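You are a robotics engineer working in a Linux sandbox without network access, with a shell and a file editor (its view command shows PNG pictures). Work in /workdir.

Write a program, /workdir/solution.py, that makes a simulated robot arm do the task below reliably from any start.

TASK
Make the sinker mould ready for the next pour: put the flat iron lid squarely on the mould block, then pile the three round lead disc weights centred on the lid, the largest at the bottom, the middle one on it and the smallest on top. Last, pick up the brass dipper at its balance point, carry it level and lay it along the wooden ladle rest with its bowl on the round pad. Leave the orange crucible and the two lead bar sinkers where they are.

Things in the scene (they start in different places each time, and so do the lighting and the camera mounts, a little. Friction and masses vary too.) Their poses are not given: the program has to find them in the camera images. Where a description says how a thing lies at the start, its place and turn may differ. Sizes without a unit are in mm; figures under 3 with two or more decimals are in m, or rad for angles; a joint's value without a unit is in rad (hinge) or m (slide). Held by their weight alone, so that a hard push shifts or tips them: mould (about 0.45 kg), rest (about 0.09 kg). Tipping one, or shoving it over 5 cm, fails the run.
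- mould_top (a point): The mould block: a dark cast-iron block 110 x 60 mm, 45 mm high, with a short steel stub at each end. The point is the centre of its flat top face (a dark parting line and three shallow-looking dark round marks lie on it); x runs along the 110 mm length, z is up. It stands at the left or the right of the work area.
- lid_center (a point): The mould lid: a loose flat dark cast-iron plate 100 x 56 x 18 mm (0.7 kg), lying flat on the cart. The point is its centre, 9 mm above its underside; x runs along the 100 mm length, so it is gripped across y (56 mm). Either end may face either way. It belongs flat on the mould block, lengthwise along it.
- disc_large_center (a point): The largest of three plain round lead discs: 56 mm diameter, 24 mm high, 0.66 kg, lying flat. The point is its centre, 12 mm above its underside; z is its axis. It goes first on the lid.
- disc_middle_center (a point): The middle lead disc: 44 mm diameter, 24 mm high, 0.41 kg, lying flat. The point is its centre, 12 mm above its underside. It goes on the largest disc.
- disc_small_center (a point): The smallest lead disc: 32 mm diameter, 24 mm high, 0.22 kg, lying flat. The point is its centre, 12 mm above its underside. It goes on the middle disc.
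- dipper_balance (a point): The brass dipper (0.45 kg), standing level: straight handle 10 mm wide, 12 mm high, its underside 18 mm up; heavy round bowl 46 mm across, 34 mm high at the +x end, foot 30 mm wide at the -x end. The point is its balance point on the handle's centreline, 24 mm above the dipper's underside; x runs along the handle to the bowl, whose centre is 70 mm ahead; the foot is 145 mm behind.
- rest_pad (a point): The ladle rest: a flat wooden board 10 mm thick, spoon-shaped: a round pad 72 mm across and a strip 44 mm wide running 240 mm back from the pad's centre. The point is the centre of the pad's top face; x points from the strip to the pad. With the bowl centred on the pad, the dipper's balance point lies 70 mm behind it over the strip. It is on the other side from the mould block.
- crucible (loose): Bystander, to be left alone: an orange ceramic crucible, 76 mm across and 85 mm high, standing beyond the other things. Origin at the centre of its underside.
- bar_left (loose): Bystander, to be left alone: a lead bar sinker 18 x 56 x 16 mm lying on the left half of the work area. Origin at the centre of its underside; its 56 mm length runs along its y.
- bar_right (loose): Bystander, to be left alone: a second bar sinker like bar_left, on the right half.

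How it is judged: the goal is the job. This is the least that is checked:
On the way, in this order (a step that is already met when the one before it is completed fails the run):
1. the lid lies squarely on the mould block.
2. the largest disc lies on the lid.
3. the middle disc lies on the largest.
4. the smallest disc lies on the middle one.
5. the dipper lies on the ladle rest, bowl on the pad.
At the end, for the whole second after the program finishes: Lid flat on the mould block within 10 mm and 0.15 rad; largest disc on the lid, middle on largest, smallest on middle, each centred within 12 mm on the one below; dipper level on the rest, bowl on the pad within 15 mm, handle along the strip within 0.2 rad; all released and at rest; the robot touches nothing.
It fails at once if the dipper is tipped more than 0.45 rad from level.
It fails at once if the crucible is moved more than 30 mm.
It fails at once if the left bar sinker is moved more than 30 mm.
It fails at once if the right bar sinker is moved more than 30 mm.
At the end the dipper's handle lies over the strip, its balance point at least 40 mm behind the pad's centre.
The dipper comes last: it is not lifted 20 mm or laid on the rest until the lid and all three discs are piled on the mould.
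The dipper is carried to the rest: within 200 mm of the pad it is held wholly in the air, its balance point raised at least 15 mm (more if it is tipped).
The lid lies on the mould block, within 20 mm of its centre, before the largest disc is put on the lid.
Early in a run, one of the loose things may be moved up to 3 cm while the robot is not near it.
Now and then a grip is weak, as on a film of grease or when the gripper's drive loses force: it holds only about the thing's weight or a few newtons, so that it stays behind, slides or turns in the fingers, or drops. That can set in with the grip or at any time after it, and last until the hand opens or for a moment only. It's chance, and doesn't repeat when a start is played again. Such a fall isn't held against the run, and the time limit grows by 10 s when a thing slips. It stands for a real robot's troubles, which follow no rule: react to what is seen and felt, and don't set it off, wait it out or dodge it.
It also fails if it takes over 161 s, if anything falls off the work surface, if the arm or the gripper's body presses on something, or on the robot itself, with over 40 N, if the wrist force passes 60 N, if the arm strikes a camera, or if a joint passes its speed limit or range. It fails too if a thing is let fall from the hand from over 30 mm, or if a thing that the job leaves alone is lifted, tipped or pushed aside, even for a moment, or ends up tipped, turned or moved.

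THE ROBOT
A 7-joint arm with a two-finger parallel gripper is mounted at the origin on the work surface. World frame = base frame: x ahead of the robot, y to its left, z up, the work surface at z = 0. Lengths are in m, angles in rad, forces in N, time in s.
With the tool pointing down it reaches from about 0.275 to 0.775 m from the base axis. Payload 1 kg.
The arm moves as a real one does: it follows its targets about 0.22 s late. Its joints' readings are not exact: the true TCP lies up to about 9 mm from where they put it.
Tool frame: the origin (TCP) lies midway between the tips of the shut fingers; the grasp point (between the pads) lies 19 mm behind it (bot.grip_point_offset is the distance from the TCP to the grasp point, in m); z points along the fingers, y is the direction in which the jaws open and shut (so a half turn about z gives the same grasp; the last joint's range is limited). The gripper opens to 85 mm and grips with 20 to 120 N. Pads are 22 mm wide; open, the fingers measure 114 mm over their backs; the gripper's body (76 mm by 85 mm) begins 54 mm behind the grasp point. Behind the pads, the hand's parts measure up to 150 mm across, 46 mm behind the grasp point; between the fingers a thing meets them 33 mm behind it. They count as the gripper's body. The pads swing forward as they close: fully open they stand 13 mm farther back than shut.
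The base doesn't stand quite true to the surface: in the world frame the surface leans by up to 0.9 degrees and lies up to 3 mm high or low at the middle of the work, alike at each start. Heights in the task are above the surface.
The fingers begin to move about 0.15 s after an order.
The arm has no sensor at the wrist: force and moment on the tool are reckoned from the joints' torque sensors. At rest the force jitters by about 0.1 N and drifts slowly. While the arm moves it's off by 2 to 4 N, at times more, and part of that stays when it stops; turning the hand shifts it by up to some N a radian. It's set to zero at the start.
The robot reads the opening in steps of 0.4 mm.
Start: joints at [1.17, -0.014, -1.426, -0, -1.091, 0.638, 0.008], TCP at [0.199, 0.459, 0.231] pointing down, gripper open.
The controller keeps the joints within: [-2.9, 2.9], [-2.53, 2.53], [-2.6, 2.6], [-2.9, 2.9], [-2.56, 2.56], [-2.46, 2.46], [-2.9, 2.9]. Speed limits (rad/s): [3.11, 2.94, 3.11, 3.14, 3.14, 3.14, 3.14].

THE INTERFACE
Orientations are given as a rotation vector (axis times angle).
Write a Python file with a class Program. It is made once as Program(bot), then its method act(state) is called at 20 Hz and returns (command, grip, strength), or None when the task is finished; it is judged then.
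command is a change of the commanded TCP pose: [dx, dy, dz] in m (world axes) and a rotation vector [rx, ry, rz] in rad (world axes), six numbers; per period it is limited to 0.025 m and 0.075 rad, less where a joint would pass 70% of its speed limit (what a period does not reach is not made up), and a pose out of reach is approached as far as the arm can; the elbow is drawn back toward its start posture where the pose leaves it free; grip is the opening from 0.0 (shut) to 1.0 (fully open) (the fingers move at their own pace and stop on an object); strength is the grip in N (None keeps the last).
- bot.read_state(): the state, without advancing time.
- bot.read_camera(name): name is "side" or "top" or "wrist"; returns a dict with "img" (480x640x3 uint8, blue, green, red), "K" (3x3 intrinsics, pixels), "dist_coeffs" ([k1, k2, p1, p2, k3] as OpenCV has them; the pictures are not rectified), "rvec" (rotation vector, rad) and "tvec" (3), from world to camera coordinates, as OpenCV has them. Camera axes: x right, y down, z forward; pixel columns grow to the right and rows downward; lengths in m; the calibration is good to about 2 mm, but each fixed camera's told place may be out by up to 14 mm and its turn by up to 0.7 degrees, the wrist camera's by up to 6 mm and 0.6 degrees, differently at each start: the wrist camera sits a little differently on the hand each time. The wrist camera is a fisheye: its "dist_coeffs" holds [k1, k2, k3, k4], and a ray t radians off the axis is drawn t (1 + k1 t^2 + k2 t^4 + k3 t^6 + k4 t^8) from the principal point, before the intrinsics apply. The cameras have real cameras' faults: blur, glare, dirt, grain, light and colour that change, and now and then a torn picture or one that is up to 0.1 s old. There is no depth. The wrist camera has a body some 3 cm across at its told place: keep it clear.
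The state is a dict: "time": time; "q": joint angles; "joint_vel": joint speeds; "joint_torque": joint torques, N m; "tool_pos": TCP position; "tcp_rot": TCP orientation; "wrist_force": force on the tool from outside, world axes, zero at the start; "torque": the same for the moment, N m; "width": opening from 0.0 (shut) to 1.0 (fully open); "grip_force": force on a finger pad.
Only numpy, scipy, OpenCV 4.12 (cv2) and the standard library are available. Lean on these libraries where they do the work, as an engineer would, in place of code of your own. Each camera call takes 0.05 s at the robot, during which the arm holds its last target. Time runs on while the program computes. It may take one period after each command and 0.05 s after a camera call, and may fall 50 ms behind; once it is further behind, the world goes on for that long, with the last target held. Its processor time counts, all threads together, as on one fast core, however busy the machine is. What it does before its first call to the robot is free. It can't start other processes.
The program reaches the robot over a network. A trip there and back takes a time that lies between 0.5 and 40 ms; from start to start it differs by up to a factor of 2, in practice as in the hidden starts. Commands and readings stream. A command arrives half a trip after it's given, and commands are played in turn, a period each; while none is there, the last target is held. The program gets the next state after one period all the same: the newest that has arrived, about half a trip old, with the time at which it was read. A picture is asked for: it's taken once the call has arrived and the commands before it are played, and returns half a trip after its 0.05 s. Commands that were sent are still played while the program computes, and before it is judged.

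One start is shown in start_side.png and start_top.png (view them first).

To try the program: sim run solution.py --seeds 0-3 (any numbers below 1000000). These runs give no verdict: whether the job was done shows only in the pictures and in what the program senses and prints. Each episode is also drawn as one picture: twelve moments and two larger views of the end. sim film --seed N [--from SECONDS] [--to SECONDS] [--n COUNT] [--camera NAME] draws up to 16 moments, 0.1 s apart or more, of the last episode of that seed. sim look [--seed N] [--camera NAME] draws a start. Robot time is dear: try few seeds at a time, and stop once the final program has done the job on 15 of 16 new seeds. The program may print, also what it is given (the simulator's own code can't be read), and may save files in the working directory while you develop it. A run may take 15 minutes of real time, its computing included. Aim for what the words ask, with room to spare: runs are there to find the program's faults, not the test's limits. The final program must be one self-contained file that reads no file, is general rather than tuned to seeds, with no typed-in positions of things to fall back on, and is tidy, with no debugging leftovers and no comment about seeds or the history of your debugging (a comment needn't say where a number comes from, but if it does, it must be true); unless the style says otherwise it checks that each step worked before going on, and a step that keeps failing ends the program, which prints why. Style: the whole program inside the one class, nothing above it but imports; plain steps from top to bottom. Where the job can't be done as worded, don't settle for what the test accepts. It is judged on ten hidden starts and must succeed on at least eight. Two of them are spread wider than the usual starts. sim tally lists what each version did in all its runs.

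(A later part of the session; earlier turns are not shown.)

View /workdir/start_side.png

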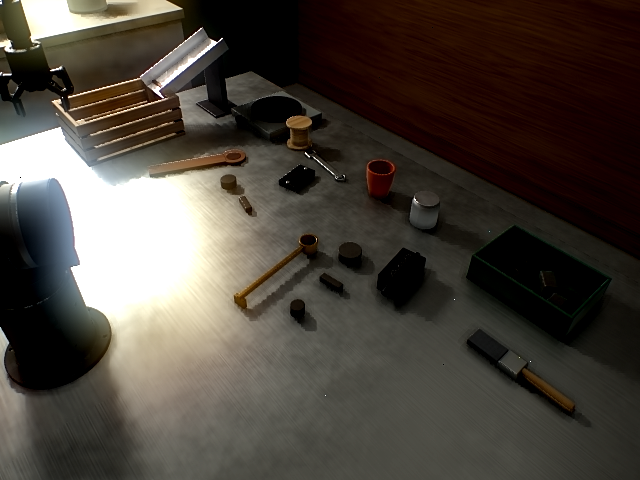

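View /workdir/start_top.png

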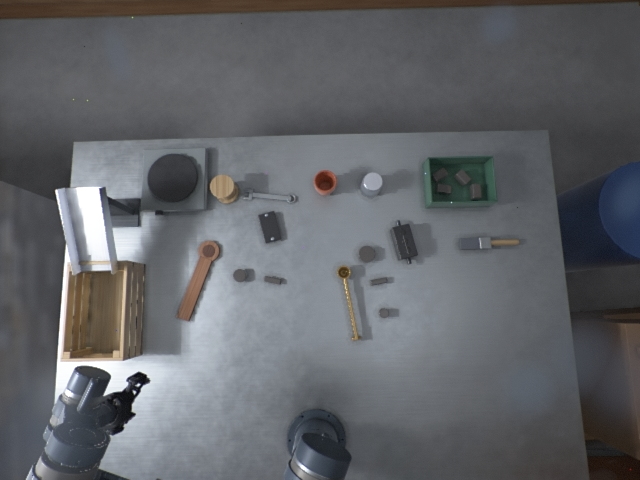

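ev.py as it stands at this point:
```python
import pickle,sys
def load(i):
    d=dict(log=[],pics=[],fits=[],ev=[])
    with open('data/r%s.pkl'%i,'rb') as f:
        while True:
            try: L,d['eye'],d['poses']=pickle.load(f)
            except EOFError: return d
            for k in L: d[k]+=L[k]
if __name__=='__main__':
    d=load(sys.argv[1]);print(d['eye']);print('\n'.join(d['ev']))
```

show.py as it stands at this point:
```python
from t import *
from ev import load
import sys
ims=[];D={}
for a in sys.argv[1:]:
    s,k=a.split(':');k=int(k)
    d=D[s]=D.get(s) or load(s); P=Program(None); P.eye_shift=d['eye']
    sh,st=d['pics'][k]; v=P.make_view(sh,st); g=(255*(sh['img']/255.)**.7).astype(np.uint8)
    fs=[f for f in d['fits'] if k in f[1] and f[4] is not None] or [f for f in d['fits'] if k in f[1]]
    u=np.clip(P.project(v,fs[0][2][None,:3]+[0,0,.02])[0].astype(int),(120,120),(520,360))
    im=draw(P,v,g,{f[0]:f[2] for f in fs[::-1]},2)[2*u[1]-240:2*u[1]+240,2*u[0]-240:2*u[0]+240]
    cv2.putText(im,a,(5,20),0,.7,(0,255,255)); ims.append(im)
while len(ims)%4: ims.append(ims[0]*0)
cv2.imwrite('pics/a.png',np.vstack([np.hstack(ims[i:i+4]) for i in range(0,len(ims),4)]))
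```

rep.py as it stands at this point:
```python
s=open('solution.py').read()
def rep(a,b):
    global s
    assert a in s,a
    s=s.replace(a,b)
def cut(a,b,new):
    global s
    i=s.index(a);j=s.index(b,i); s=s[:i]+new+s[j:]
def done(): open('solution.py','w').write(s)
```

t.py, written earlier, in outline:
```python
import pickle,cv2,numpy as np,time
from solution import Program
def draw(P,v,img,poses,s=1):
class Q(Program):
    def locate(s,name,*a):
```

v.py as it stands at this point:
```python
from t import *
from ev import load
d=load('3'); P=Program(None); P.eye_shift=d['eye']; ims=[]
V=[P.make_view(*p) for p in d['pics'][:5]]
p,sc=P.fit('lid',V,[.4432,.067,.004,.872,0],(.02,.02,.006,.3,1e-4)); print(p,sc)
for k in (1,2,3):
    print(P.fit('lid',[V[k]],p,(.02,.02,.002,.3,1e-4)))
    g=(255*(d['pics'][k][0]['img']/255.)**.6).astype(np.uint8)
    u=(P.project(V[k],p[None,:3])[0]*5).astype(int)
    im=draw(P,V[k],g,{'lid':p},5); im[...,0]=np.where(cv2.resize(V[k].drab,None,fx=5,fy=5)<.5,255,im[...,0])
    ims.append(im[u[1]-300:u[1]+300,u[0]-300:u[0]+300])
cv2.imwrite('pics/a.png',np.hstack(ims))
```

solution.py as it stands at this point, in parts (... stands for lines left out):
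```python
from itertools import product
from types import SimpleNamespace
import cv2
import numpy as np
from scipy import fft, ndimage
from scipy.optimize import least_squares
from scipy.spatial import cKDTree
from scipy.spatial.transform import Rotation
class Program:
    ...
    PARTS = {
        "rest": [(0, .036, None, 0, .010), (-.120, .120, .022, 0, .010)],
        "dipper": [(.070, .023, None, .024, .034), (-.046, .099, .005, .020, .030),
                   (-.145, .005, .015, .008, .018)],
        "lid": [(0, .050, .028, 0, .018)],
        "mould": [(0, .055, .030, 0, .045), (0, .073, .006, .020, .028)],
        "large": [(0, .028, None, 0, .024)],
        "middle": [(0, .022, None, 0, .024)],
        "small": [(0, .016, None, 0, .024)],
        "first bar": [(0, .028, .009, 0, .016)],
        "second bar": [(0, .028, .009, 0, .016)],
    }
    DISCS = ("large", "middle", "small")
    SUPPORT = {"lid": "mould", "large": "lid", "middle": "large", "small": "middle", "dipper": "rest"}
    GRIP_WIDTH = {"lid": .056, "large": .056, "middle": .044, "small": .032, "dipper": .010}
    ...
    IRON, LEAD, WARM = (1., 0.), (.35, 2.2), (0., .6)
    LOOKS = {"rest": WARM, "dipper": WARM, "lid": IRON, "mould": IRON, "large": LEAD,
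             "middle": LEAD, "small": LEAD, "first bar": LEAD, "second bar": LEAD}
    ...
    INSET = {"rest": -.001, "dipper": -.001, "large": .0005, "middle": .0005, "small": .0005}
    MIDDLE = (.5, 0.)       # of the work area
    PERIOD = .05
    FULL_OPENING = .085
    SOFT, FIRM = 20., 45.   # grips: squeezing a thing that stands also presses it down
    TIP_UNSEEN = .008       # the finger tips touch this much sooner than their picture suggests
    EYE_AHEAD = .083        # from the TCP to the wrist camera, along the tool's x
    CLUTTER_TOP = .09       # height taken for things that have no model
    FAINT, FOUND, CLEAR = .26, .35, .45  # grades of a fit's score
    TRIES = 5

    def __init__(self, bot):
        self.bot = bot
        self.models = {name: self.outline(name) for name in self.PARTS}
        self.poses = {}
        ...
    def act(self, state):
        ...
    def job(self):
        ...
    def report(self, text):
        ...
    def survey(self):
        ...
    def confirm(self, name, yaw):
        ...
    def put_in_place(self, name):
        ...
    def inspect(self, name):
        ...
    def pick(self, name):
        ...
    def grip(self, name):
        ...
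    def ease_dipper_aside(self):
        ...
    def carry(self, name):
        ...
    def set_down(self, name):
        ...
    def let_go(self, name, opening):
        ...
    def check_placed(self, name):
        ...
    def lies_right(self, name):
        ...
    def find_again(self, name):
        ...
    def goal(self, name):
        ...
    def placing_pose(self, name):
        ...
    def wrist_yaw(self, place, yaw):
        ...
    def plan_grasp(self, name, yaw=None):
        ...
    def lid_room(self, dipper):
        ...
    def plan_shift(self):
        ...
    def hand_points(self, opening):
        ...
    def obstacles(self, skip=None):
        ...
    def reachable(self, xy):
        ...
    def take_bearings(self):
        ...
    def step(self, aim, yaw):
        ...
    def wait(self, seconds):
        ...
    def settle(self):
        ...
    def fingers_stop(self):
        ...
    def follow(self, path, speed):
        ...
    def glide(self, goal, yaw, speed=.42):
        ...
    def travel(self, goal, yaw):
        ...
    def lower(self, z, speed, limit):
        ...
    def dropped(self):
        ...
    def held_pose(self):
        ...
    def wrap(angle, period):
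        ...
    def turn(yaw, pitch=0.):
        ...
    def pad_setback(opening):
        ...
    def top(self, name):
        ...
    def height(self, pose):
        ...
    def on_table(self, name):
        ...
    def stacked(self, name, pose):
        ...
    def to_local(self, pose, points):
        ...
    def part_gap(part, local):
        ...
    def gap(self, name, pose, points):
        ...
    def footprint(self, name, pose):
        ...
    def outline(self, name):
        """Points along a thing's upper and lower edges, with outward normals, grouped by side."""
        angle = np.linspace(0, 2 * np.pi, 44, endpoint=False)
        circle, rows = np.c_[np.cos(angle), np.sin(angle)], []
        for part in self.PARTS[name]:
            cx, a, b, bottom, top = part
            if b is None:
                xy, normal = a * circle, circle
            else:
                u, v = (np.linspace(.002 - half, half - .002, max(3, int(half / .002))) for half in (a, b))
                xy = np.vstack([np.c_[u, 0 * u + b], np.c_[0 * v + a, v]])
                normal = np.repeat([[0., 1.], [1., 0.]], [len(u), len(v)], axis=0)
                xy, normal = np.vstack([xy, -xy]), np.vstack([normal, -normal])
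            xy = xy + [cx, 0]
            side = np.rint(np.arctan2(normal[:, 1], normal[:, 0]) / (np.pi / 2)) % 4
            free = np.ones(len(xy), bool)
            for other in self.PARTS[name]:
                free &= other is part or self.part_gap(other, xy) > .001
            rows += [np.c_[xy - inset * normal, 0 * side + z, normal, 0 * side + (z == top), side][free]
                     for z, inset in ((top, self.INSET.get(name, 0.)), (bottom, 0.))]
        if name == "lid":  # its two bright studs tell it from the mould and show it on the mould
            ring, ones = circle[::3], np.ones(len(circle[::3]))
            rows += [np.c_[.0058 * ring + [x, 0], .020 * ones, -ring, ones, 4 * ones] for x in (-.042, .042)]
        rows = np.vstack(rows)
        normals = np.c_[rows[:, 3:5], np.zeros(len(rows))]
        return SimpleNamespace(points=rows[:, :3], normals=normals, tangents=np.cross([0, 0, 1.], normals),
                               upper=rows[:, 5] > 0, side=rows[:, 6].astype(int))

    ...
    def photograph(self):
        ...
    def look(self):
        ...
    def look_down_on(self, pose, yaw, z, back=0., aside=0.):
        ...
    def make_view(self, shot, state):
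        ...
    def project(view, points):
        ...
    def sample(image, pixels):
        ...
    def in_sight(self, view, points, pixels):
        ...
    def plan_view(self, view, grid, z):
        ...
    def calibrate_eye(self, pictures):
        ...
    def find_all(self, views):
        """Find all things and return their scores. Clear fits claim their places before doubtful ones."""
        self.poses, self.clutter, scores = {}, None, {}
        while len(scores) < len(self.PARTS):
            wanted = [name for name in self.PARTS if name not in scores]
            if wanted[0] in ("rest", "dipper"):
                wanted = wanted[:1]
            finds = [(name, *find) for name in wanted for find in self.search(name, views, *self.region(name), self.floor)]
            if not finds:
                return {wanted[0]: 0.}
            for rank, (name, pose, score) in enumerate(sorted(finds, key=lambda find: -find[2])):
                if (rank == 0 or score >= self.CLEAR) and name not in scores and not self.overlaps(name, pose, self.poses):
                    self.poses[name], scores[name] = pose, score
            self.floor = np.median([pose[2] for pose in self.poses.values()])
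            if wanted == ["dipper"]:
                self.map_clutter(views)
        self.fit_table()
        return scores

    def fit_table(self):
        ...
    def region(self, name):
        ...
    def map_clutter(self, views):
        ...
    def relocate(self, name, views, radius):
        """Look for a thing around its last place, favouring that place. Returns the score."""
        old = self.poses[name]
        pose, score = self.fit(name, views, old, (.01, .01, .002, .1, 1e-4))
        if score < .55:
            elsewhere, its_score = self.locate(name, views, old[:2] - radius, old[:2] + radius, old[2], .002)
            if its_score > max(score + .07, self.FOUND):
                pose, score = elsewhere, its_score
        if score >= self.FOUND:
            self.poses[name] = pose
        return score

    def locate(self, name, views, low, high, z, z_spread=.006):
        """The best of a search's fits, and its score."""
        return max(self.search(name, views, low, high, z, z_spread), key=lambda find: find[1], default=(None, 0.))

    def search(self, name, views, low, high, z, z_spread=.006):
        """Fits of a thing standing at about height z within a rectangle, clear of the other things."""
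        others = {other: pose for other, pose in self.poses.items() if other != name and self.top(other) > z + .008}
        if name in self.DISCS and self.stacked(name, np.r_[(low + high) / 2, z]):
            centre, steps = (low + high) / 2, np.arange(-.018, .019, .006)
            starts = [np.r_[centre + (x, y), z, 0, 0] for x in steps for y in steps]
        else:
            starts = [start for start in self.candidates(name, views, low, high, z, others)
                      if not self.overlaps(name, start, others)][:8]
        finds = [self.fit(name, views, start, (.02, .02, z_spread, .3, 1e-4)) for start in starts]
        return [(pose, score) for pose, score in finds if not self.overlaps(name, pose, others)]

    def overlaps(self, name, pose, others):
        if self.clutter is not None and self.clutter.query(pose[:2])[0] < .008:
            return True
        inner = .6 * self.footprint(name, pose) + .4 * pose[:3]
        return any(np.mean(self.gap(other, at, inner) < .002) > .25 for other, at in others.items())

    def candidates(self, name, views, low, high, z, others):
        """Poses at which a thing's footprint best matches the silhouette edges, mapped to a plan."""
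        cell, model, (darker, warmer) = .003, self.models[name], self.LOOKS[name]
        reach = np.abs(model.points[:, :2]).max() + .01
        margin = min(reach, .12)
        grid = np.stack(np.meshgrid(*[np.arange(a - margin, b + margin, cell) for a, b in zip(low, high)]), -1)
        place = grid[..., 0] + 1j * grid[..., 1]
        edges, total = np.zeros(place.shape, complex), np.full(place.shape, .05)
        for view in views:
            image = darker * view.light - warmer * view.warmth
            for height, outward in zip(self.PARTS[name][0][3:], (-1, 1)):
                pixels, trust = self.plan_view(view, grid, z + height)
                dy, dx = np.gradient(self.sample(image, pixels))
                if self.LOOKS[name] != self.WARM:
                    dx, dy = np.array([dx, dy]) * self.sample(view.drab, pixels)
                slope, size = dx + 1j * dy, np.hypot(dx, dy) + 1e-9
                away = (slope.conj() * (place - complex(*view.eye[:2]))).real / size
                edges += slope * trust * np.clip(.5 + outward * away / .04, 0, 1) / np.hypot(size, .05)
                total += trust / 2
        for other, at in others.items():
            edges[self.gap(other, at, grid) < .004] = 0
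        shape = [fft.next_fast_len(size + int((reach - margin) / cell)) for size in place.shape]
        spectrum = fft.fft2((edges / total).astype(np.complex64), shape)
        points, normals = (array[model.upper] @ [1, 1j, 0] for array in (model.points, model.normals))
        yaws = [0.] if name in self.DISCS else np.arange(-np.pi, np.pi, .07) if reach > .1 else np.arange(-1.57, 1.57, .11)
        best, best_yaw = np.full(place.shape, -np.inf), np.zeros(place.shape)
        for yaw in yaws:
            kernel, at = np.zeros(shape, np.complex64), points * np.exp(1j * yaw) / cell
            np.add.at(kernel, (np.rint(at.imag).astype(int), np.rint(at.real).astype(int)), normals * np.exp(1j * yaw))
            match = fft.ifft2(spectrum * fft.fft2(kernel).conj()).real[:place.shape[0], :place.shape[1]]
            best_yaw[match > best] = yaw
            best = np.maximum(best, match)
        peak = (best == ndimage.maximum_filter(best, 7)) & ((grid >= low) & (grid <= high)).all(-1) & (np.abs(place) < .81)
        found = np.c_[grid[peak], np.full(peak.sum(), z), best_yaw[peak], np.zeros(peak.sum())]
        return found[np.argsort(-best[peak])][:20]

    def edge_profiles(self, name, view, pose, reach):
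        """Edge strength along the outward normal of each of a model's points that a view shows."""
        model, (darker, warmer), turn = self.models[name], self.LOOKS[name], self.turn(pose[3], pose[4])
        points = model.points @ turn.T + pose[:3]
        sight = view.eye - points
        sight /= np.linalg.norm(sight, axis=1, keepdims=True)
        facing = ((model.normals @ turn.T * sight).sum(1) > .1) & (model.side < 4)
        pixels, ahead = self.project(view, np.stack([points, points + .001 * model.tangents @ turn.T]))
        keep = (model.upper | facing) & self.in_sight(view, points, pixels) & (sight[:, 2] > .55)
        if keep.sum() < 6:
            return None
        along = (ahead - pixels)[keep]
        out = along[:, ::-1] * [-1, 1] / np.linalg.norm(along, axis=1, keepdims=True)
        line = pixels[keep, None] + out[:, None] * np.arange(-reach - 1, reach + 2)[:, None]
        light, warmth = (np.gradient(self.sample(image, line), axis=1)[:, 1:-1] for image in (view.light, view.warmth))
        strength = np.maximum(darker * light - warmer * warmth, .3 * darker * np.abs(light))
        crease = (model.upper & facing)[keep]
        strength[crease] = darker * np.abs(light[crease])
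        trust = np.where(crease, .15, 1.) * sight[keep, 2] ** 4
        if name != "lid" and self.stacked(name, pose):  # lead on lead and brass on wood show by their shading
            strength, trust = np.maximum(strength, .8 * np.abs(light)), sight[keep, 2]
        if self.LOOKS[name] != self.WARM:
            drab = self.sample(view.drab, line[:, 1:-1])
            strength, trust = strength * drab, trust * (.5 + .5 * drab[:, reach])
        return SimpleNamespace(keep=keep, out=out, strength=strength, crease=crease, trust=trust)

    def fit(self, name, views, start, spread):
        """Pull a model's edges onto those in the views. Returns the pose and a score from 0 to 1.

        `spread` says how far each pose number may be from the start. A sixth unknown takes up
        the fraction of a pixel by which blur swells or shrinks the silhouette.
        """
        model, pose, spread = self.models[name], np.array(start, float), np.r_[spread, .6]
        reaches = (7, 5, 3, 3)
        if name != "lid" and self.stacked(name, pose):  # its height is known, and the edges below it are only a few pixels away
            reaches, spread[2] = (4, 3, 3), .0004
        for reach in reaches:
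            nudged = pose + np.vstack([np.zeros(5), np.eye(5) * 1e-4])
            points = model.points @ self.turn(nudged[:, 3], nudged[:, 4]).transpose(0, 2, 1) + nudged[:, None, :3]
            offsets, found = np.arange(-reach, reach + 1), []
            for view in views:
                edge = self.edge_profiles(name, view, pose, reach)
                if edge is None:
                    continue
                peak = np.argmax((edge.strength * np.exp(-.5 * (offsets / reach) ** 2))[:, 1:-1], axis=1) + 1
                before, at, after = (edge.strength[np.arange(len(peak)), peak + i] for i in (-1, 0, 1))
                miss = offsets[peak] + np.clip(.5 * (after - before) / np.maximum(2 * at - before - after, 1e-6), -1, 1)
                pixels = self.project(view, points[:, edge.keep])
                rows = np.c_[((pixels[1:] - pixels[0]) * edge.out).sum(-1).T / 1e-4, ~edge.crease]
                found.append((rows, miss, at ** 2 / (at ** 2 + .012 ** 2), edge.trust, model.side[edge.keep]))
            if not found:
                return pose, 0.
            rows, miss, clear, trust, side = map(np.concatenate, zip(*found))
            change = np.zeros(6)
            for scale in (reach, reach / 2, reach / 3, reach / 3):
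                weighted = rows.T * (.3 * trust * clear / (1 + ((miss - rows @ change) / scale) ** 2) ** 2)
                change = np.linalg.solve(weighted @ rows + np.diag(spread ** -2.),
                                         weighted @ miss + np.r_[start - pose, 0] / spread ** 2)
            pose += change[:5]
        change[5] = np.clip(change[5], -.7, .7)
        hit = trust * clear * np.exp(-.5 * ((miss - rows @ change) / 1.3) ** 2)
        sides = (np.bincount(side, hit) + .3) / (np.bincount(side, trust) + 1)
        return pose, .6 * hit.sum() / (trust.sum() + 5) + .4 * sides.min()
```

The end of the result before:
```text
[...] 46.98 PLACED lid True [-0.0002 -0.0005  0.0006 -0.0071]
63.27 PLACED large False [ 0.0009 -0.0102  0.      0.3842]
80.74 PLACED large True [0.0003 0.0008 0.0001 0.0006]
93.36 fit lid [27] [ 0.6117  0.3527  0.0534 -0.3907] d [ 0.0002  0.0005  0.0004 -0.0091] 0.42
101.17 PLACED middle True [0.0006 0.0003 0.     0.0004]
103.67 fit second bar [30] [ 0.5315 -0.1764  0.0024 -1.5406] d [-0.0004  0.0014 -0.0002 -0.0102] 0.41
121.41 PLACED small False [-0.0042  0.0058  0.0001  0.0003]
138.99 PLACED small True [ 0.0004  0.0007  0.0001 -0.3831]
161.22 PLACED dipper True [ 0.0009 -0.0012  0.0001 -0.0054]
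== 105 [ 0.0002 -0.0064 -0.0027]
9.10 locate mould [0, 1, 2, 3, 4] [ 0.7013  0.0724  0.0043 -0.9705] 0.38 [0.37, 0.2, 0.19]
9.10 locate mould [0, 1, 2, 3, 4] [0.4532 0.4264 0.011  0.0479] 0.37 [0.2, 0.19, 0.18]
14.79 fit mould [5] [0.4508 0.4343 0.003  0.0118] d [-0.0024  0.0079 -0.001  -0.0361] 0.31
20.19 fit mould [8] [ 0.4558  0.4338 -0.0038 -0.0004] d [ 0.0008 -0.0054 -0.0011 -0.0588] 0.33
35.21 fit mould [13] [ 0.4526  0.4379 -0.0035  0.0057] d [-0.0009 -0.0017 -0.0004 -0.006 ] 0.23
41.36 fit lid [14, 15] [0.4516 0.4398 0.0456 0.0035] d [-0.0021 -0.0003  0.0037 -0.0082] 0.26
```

```bash
cd /workdir; python3 ev.py 105 | cut -c1-150; python3 show.py 105:0 105:1 105:5 105:6 105:7 105:8 105:13 105:14 105:15 105:16 105:17 105:9
```

View /workdir/pics/a.png

View /workdir/pics/film_27_105.png

```text
[ 0.00023333 -0.0064     -0.0027    ]
9.10 locate rest [0, 1, 2, 3, 4] [ 0.5548 -0.344   0.0023  0.0308] 0.72 [0.55, 0.43, 0.2]
9.10 locate dipper [0, 1, 2, 3, 4] [0.4653 0.0451 0.0034 0.0647] 0.58 [0.46, 0.38, 0.32]
9.10 locate lid [0, 1, 2, 3, 4] [ 0.7033  0.0784  0.0018 -0.9689] 0.57 [0.32, 0.26, 0.26]
9.10 locate mould [0, 1, 2, 3, 4] [ 0.7013  0.0724  0.0043 -0.9705] 0.38 [0.37, 0.2, 0.19]
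9.10 locate large [0, 1, 2, 3, 4] [ 0.6807 -0.0715  0.0019 -0.    ] 0.51 [0.31, 0.3, 0.19]
9.10 locate middle [0, 1, 2, 3, 4] [ 0.5437 -0.1791  0.0011 -0.0001] 0.61 [0.29, 0.26, 0.25]
9.10 locate small [0, 1, 2, 3, 4] [ 0.4516  0.1885 -0.0002 -0.0001] 0.54 [0.3, 0.25, 0.25]
9.10 locate first bar [0, 1, 2, 3, 4] [ 0.5448  0.1786  0.0001 -1.5717] 0.55 [0.45, 0.31, 0.3]
9.10 locate second bar [0, 1, 2, 3, 4] [ 0.5448  0.1786  0.0001 -1.5717] 0.55 [0.45, 0.31, 0.3]
9.10 locate mould [0, 1, 2, 3, 4] [0.4532 0.4264 0.011  0.0479] 0.37 [0.2, 0.19, 0.18]
14.79 fit mould [5] [0.4508 0.4343 0.003  0.0118] d [-0.0024  0.0079 -0.001  -0.0361] 0.31
14.79 locate mould [5] [0.4524 0.4527 0.0037 0.0332] 0.36 [0.33, 0.29, 0.16]
18.49 locate mould [6, 7] [ 0.455   0.4392 -0.0027  0.0584] 0.38 [0.21, 0.18, 0.16]
20.19 fit mould [8] [ 0.4558  0.4338 -0.0038 -0.0004] d [ 0.0008 -0.0054 -0.0011 -0.0588] 0.33
20.19 locate mould [8] [ 0.4613  0.4337 -0.0037 -0.0054] 0.26 [0.25, 0.22, 0.19]
23.88 locate mould [9, 10] [ 0.4535  0.4395 -0.0031  0.0117] 0.4 [0.2, 0.15, 0.14]
23.88 grasp lid [0.7033 0.0784 0.0021] -0.97 0.08
26.21 fit lid [11] [ 0.701   0.0784  0.0022 -0.9595] d [-0.0023 -0.      0.0003  0.0095] 0.81
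26.21 grasp lid [0.701  0.0784 0.0024] -0.96 0.08
27.53 fit lid [11, 12] [ 0.7007  0.0785  0.0038 -0.9681] d [-0.0003  0.0001  0.0017 -0.0086] 0.61
27.53 grasp lid [0.7007 0.0785 0.0041] -0.97 0.08
29.73 lower to 0.0041 False [0.7006 0.0784 0.004 ] [ 2.2 -7.9 -0.8]
30.33 fingers 55.1 mm 24.8 N [ 0.6 -7.7  9.1]
35.21 fit mould [13] [ 0.4526  0.4379 -0.0035  0.0057] d [-0.0009 -0.0017 -0.0004 -0.006 ] 0.23
35.21 locate mould [13] [ 0.4533  0.4533 -0.0027  0.035 ] 0.31 [0.18, 0.13]
37.76 lower to 0.0460 True [0.4541 0.4401 0.0523] [ 3.4 -5.8  2.5]
38.36 fingers 75.8 mm 0.0 N [ 4.9 -5.2 -0.7]
41.36 fit lid [14, 15] [0.4516 0.4398 0.0456 0.0035] d [-0.0021 -0.0003  0.0037 -0.0082] 0.26
41.36 locate lid [14, 15] [0.4526 0.4399 0.0455 0.0016] 0.26 [0.22, 0.19, 0.17]
45.41 locate lid [16, 17] [ 0.3899  0.5079  0.0098 -0.6674] 0.12 []
45.41 locate lid [16, 17] [0.4592 0.4221 0.0485 0.4943] 0.23 [0.18, 0.18, 0.18]
52.22 locate lid [16, 17, 18, 19, 20, 21] [ 0.3629 -0.3504  0.0044  0.0251] 0.23 [0.23, 0.23, 0.22]
52.22 locate lid [16, 17, 18, 19, 20, 21] [0.4574 0.4004 0.0356 0.014 ] 0.27 [0.21, 0.19, 0.18]
```

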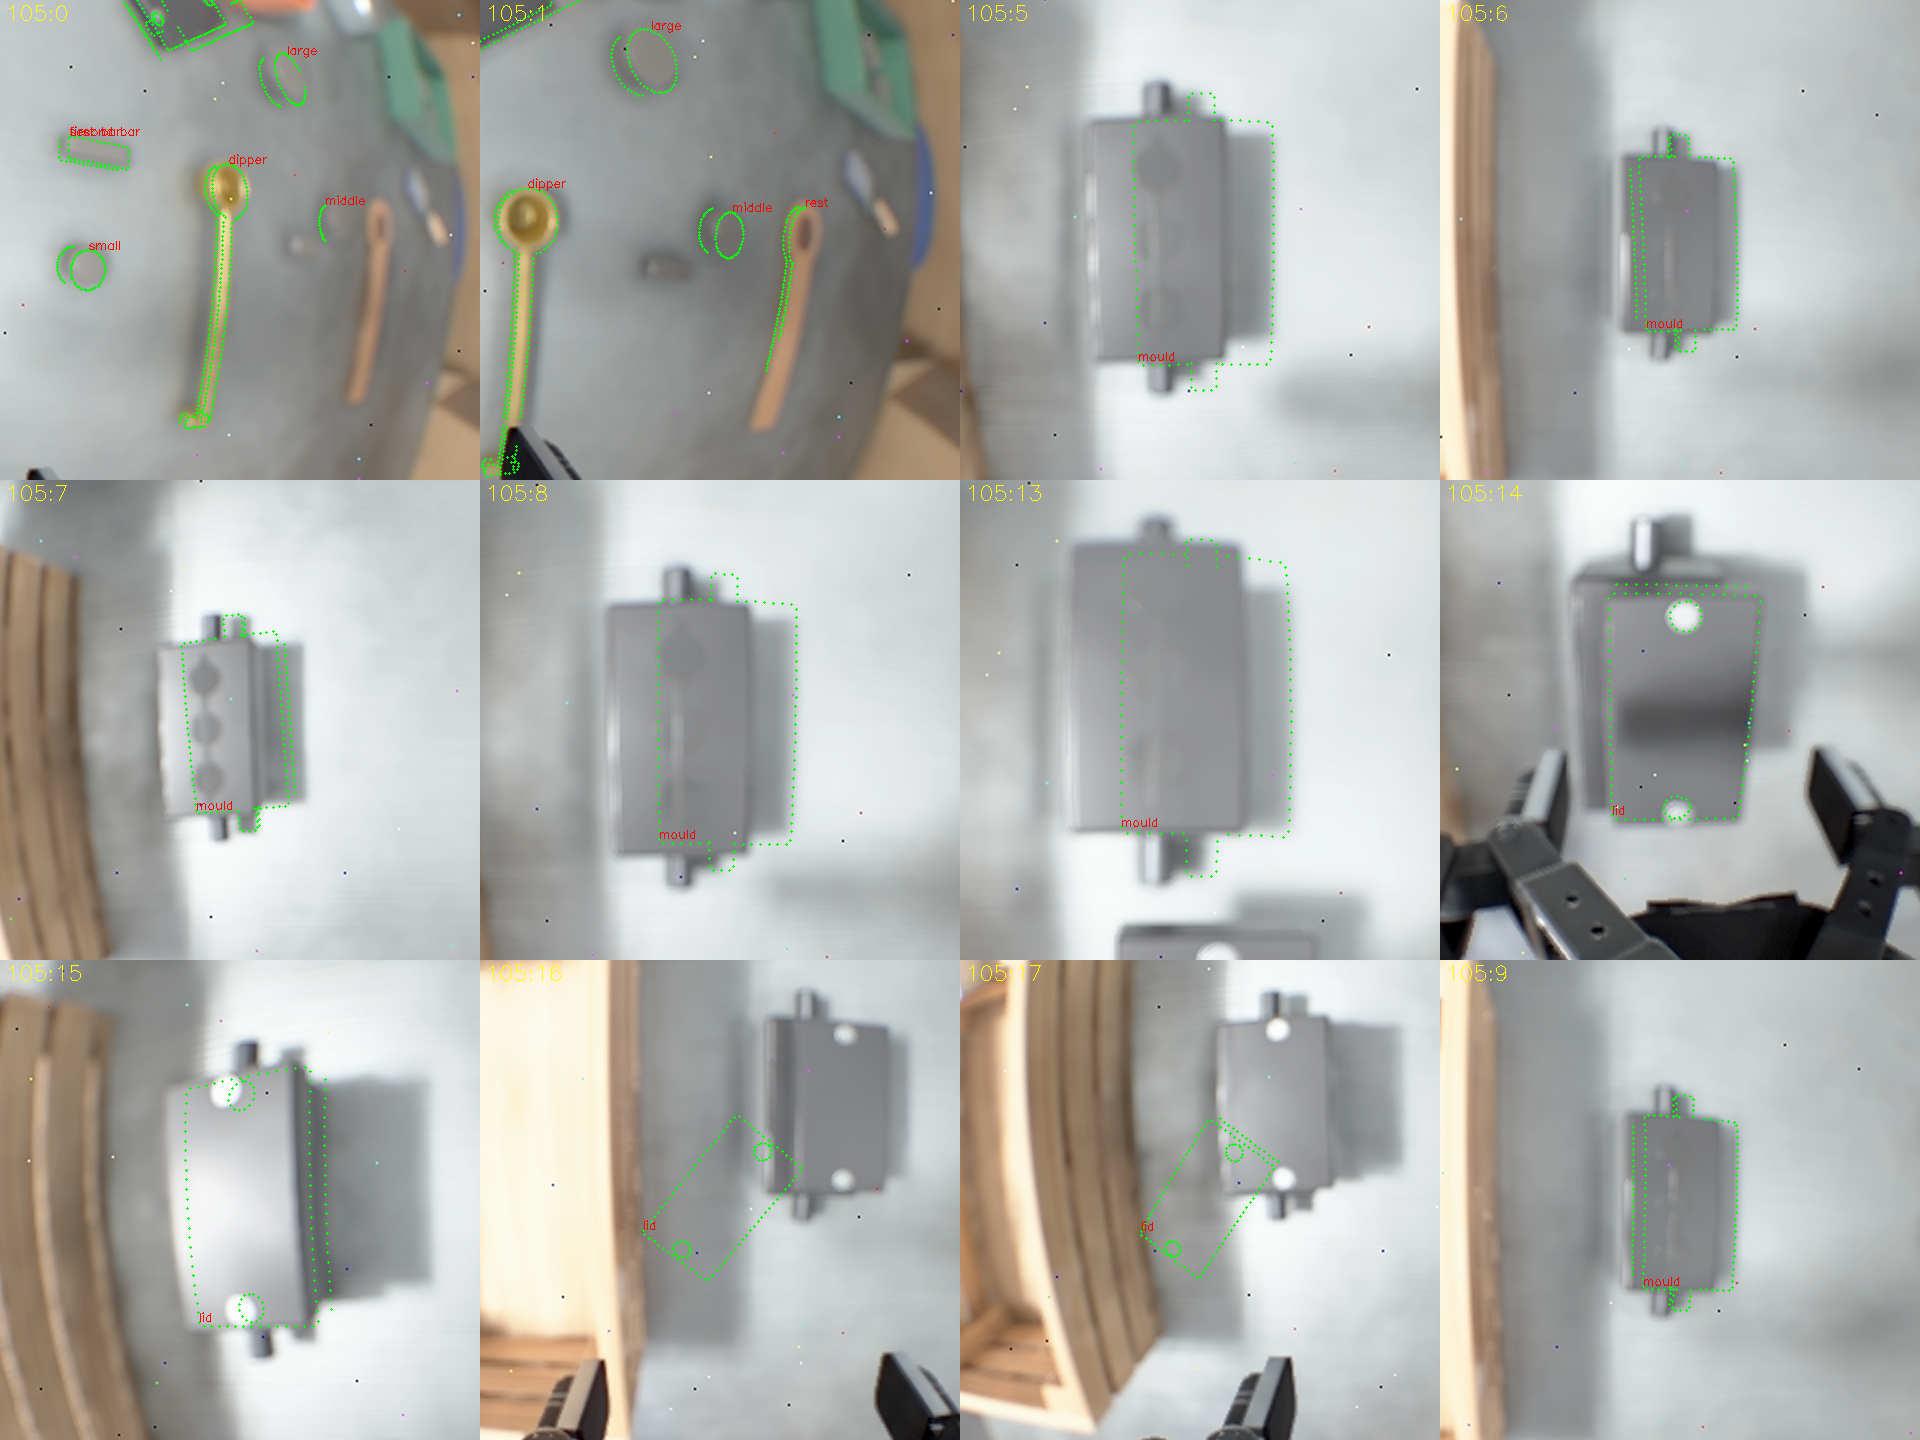

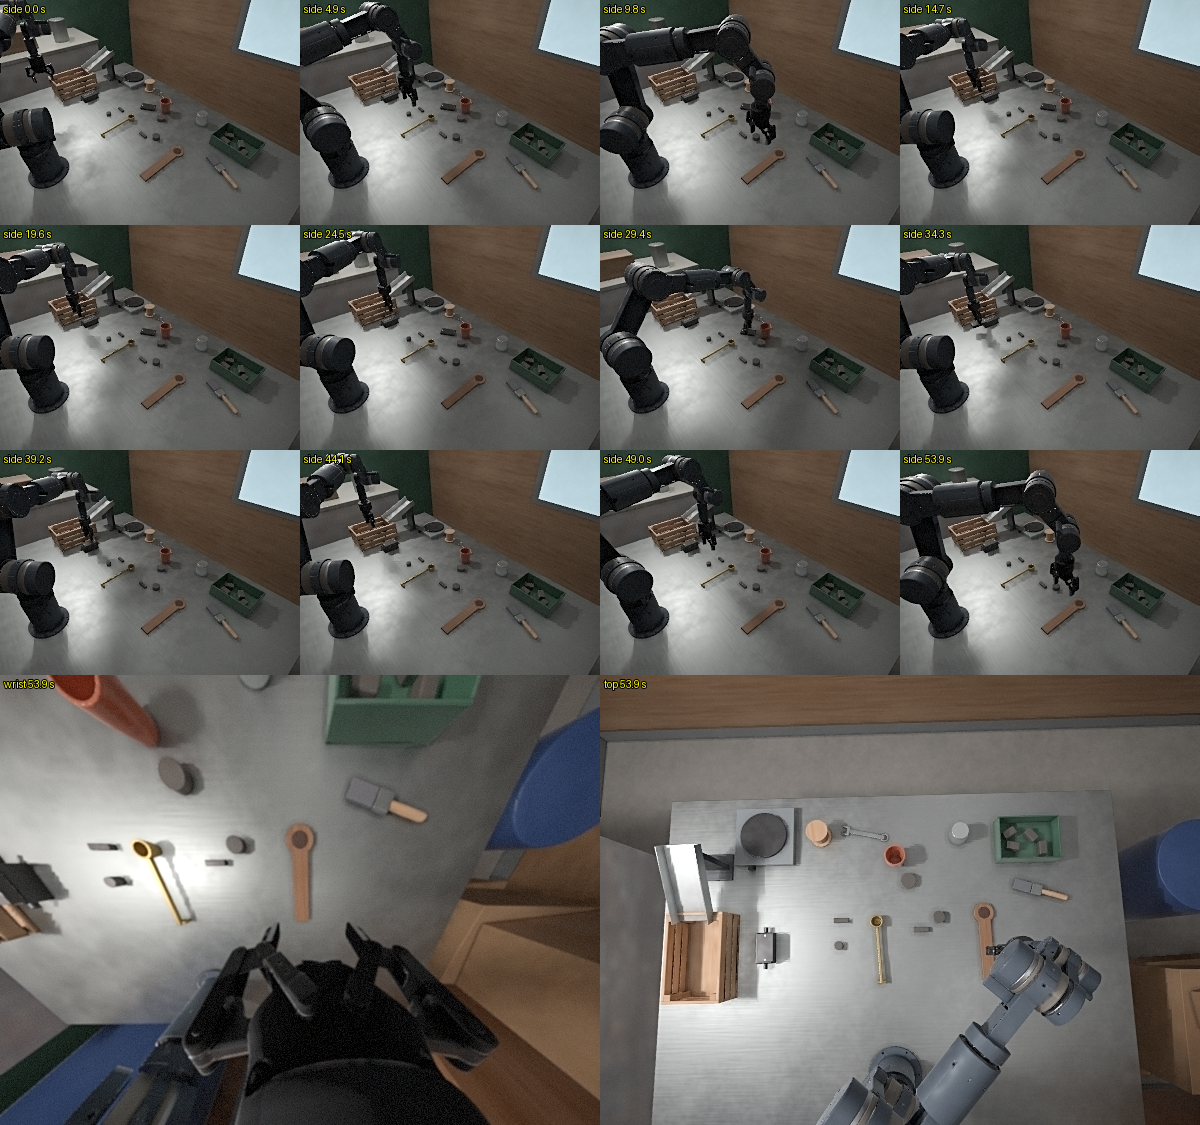

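```bash
cd /workdir; python3 - <<'E'
from rep import *
rep(".3 * darker * np.abs(light))","self.ABS * darker * np.abs(light))")
rep(".012 ** 2","self.THR ** 2")
rep("/ 1.3) ** 2","/ self.SIG) ** 2")
rep("np.where(crease, .15, 1.)","np.where(crease, self.CR, 1.)")
rep("        return pose, .6 * hit","        self.sides = sides\n        return pose, .6 * hit")
rep("    PERIOD =","    ABS, THR, SIG, CR = .3, .012, 1.3, .15\n    PERIOD =")
done()
E
cat > v.py <<'E'
from t import *
from ev import load
d=load('105'); P=Program(None); P.eye_shift=d['eye']; ims=[]
V=[P.make_view(*p) for p in d['pics']]
p,sc=P.fit('mould',[V[i] for i in (0,5,6,7,8,9,10,13)],[.4524,.4527,.0037,.03,0],(.02,.02,.006,.3,1e-4)); print(p,sc,P.sides)
for k in (0,5,7,13):
    r=P.fit('mould',[V[k]],p,(.02,.02,.002,.3,1e-4));print(r,P.sides)
    u=(P.project(V[k],p[None,:3]+[0,0,.04])[0]*3).astype(int)+300
    L=V[k].light; G=np.hypot(*np.gradient(L)); print(np.percentile(G[40:280,150:500],[25,50]))
    g=cv2.cvtColor(np.clip(G*6000,0,255).astype(np.uint8),cv2.COLOR_GRAY2BGR)
    ims.append(np.vstack([np.pad(draw(P,V[k],x,{'mould':r[0]},3),((300,300),(300,300),(0,0)))[u[1]-300:u[1]+300,u[0]-240:u[0]+240] for x in (d['pics'][k][0]['img'],g)]))
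cv2.imwrite('pics/a.png',np.hstack(ims))
E
python3 v.py
```

View /workdir/pics/a.png

```text
[0.4532 0.4542 0.0077 0.0121 0.    ] 0.539328371762708 [0.6134 0.5331 0.6733 0.5152]
(array([0.4525, 0.454 , 0.0078, 0.0066, 0.    ]), np.float64(0.5477266817777776)) [0.5819 0.7874 0.7726 0.4644]
[0.0028 0.0056]
(array([0.4527, 0.4536, 0.0072, 0.0233, 0.    ]), np.float64(0.35807537424184427)) [0.5402 0.2004 0.6208 0.6679]
[0.0029 0.0065]
(array([0.4527, 0.4547, 0.0078, 0.0061, 0.    ]), np.float64(0.49591257982885495)) [0.6342 0.7952 0.521  0.4084]
[0.0028 0.0057]
(array([0.4531, 0.4544, 0.0068, 0.0199, 0.    ]), np.float64(0.5287620574166649)) [0.6729 0.4574 0.6681 0.679 ]
[0.0026 0.0064]
```

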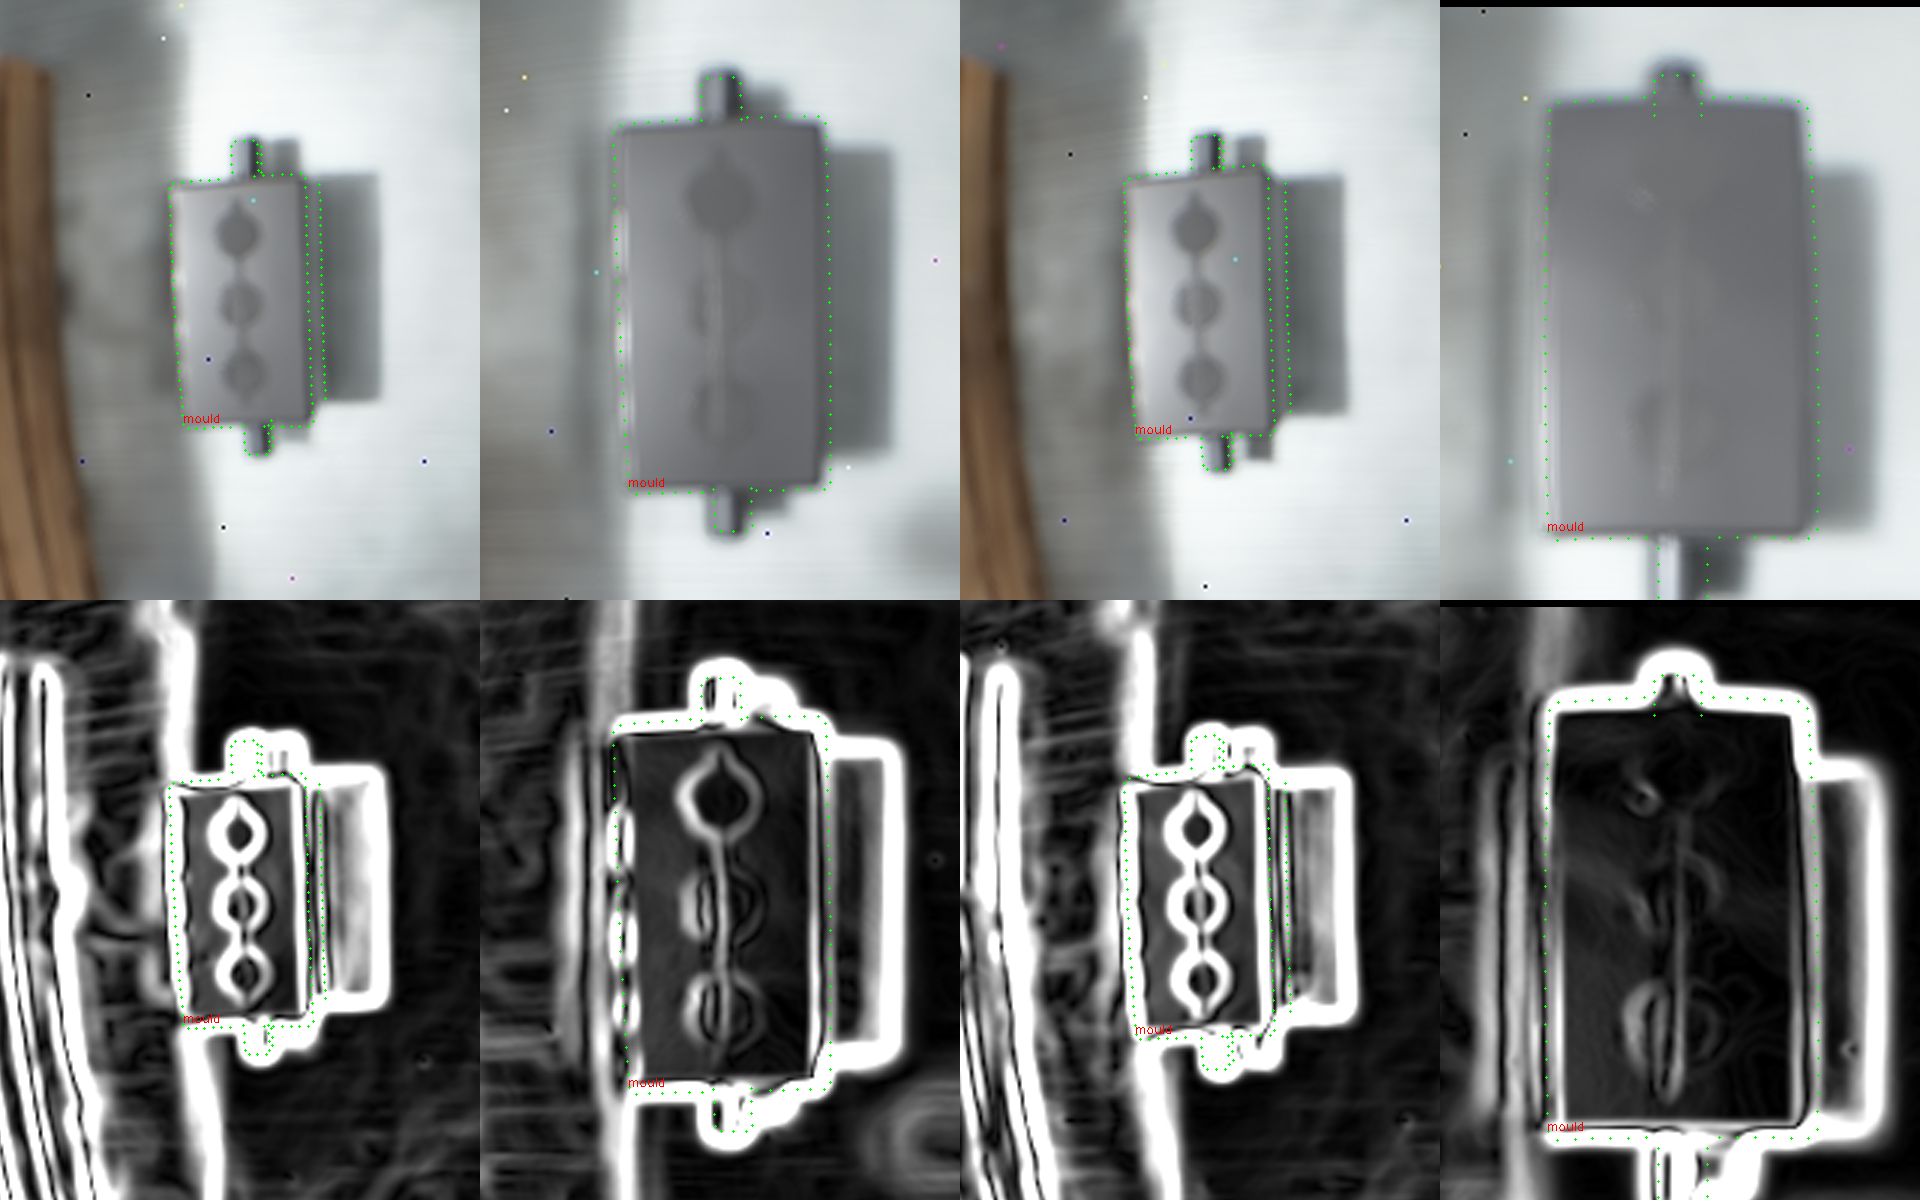

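```bash
cd /workdir; python3 - <<'E'
from rep import *
rep("        self.sides = sides\n","")
rep('''        finds = [self.fit(name, views, start, (.02, .02, z_spread, .3, 1e-4)) for start in starts]
        return [(pose, score) for pose, score in finds if not self.overlaps(name, pose, others)]
''','''        finds = [self.fit(name, views, start, (.02, .02, z_spread, .3, 1e-4)) for start in starts]
        return [(pose, score) for pose, score in finds if not self.overlaps(name, pose, others)]

    def polish(self, name, views, pose, score, z, z_spread):
        """Refit from places around a doubtful find, which may have caught the edge of the thing's shadow."""
        best = pose, score
        if score < self.SURE:
            for axis, reach in product((0, 1), (-.024, -.016, -.008, .008, .016, .024)):
                start = np.r_[pose[:2] + reach * self.turn(pose[3])[:2, axis], z, pose[3:]]
                best = max(best, self.fit(name, views, start, (.02, .02, z_spread, .3, 1e-4)), key=lambda find: find[1])
        return best
''')
rep('''        return max(self.search(name, views, low, high, z, z_spread), key=lambda find: find[1], default=(None, 0.))
''','''        finds = self.search(name, views, low, high, z, z_spread)
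        if not finds:
            return None, 0.
        return self.polish(name, views, *max(finds, key=lambda find: find[1]), z, z_spread)
''')
rep("FAINT, FOUND, CLEAR = .26, .35, .45","FAINT, FOUND, CLEAR, SURE = .26, .35, .45, .55")
rep("if score < .55:","if score < self.SURE:")
rep("                    self.poses[name], scores[name] = pose, score\n","                    self.poses[name], scores[name] = self.polish(name, views, pose, score, self.floor, .006)\n")
rep("np.hypot(size, .05)","np.hypot(size, self.SAT)")
rep("ABS, THR, SIG, CR = .3, .012, 1.3, .15","ABS, THR, SIG, CR, SAT = .3, .012, 1.3, .15, .05")
rep('''            free = np.ones(len(xy), bool)''','''            if b is None and len(self.PARTS[name]) > 1:  # the bowl and the pad count as a side of their own
                side[:] = 5
            free = np.ones(len(xy), bool)''')
rep("(model.side < 4)","(model.side != 4)")
rep('''        sides = (np.bincount(side, hit) + .3) / (np.bincount(side, trust) + 1)
''','''        sides = ((np.bincount(side, hit) + .3) / (np.bincount(side, trust) + 1))[np.unique(side)]
''')
done()
E
cat > bench.py <<'E'
from t import *
from ev import load
import sys,glob,os,ast
from multiprocessing import Pool
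KS=[os.path.basename(f)[1:-4] for f in sorted(glob.glob('data/r[0-9]*.pkl'))]
def one(a):
    k,kw=a; d=load(k); P=type('Q',(Program,),kw)(None); P.eye_shift=d['eye']; V=[P.make_view(*p) for p in d['pics']]
    P.floor=.002; rng=np.random.default_rng(1); out=[]; cases={}
    for f in d['fits']:
        if len(f[1])==1 and f[3]>.4 and not(f[0] in P.DISCS and f[2][2]>.03):
            v=V[f[1][0]]
            if np.linalg.norm(v.eye[:2]-f[2][:2])<.06: cases[f[0],f[1][0]]=f[2]
    if k=='105': cases.update({('mould',i):np.array([.4531,.4543,.005,.015,0]) for i in (5,8,13)})
    for (n,i),p in cases.items():
        if 'bar' in n: n='first bar'
        tp,ts=P.fit(n,[V[i]],p,(.01,.01,.002,.1,1e-4))
        q=p.copy(); a=rng.uniform(0,6.28); q[:2]+=.022*np.array([np.cos(a),np.sin(a)]); q[2]+=rng.normal()*.002
        P.poses={n:q}; al=[]; fit=P.fit
        P.fit=lambda *a:(al.append(fit(*a)),al[-1])[1]
        sc=P.relocate(n,[V[i]],.045); P.fit=fit
        fs=max([s for x,s in al if np.linalg.norm(x[:2]-p[:2])>.006]+[0])
        out.append((n+('^' if p[2]>.03 else ''),k,i,ts,fs,np.linalg.norm(P.poses[n][:2]-p[:2])))
    return out
if __name__=='__main__':
  with Pool(4) as pool:
    for kw in map(lambda s:eval('dict(%s)'%s),sys.argv[1:]):
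        R=sum(pool.map(one,[(k,kw) for k in KS]),[]); print(kw,'bad',[(r[0],r[1],r[2],round(r[5]*1e3)) for r in R if r[5]>.004])
        print('   ',' '.join('%s %.2f/%.2f/%.2f'%(n,min(r[3] for r in R if r[0]==n),max(r[4] for r in R if r[0]==n),np.percentile([r[3]-r[4] for r in R if r[0]==n],10)) for n in sorted({r[0] for r in R})))
E
export OMP_NUM_THREADS=1; time python3 bench.py "" "SAT=.025" "SAT=.025,ABS=.6" "SAT=.025,THR=.008" "SAT=.025,THR=.018" "SAT=.025,SIG=1.8" "SAT=.025,SIG=1."
```

```text
{} bad [('dipper', '101', 38, 8), ('mould', '104', 10, 6), ('mould', '105', 8, 6), ('dipper', '15', 13, 4), ('dipper', '3', 37, 5), ('dipper', '3', 41, 5), ('dipper', '9', 32, 5)]
    dipper 0.42/0.51/-0.03 first bar 0.48/0.27/0.25 large 0.60/0.22/0.48 lid 0.45/0.38/0.15 lid^ 0.41/0.44/0.07 middle 0.56/0.28/0.43 mould 0.34/0.51/0.12 rest 0.75/0.41/0.47 small 0.62/0.31/0.44
{'SAT': 0.025} bad [('dipper', '101', 38, 8), ('mould', '104', 10, 6), ('mould', '105', 8, 6), ('dipper', '15', 13, 4), ('dipper', '3', 37, 5), ('dipper', '3', 41, 5), ('dipper', '9', 32, 5)]
    dipper 0.42/0.51/-0.03 first bar 0.48/0.27/0.25 large 0.60/0.22/0.48 lid 0.45/0.38/0.15 lid^ 0.41/0.44/0.07 middle 0.56/0.28/0.43 mould 0.34/0.51/0.12 rest 0.75/0.41/0.50 small 0.62/0.30/0.44
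{'SAT': 0.025, 'ABS': 0.6} bad [('dipper', '101', 38, 8), ('mould', '104', 10, 6), ('mould', '105', 8, 13), ('dipper', '15', 13, 4), ('dipper', '3', 37, 5), ('dipper', '3', 41, 5), ('dipper', '9', 32, 5)]
    dipper 0.42/0.51/-0.03 first bar 0.48/0.28/0.25 large 0.60/0.22/0.48 lid 0.46/0.39/0.15 lid^ 0.41/0.45/0.05 middle 0.58/0.26/0.45 mould 0.46/0.53/0.15 rest 0.75/0.41/0.50 small 0.59/0.31/0.43
{'SAT': 0.025, 'THR': 0.008} bad [('dipper', '101', 38, 6), ('dipper', '103', 27, 7), ('mould', '104', 10, 6), ('mould', '105', 8, 12), ('dipper', '15', 13, 8), ('lid', '15', 15, 10), ('dipper', '15', 37, 6), ('dipper', '2', 28, 8), ('dipper', '3', 37, 5), ('dipper', '3', 41, 6), ('dipper', '9', 32, 5)]
    dipper 0.43/0.56/-0.05 first bar 0.53/0.30/0.28 large 0.63/0.26/0.47 lid 0.47/0.45/0.12 lid^ 0.41/0.48/0.04 middle 0.61/0.28/0.48 mould 0.36/0.53/0.10 rest 0.79/0.47/0.51 small 0.65/0.36/0.42
{'SAT': 0.025, 'THR': 0.018} bad [('dipper', '101', 38, 8), ('mould', '104', 10, 6), ('mould', '105', 8, 22), ('dipper', '3', 37, 5), ('dipper', '3', 41, 5), ('dipper', '9', 32, 6)]
    dipper 0.39/0.48/-0.00 first bar 0.42/0.25/0.21 large 0.51/0.17/0.46 lid 0.43/0.33/0.18 lid^ 0.37/0.39/0.09 middle 0.50/0.22/0.44 mould 0.29/0.48/0.12 rest 0.69/0.36/0.46 small 0.54/0.24/0.44
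{'SAT': 0.025, 'SIG': 1.8} bad [('dipper', '101', 38, 8), ('dipper', '103', 27, 7), ('mould', '104', 10, 6), ('mould', '105', 8, 6), ('dipper', '3', 37, 5), ('dipper', '3', 41, 5), ('dipper', '9', 32, 5)]
    dipper 0.49/0.57/-0.02 first bar 0.55/0.32/0.28 large 0.68/0.29/0.48 lid 0.53/0.39/0.25 lid^ 0.49/0.45/0.11 middle 0.62/0.35/0.46 mould 0.43/0.58/0.12 rest 0.80/0.46/0.52 small 0.69/0.36/0.42
{'SAT': 0.025, 'SIG': 1.0} bad [('dipper', '101', 38, 8), ('mould', '104', 10, 6), ('mould', '105', 8, 22), ('dipper', '15', 13, 4), ('dipper', '3', 37, 5), ('dipper', '3', 41, 8), ('dipper', '6', 28, 5), ('dipper', '9', 32, 5)]
    dipper 0.36/0.48/-0.01 first bar 0.43/0.25/0.23 large 0.53/0.17/0.46 lid 0.39/0.35/0.13 lid^ 0.34/0.38/0.06 middle 0.51/0.22/0.44 mould 0.28/0.46/0.09 rest 0.71/0.37/0.47 small 0.55/0.27/0.43

real	0m29.265s
user	1m32.267s
sys	0m5.458s
```

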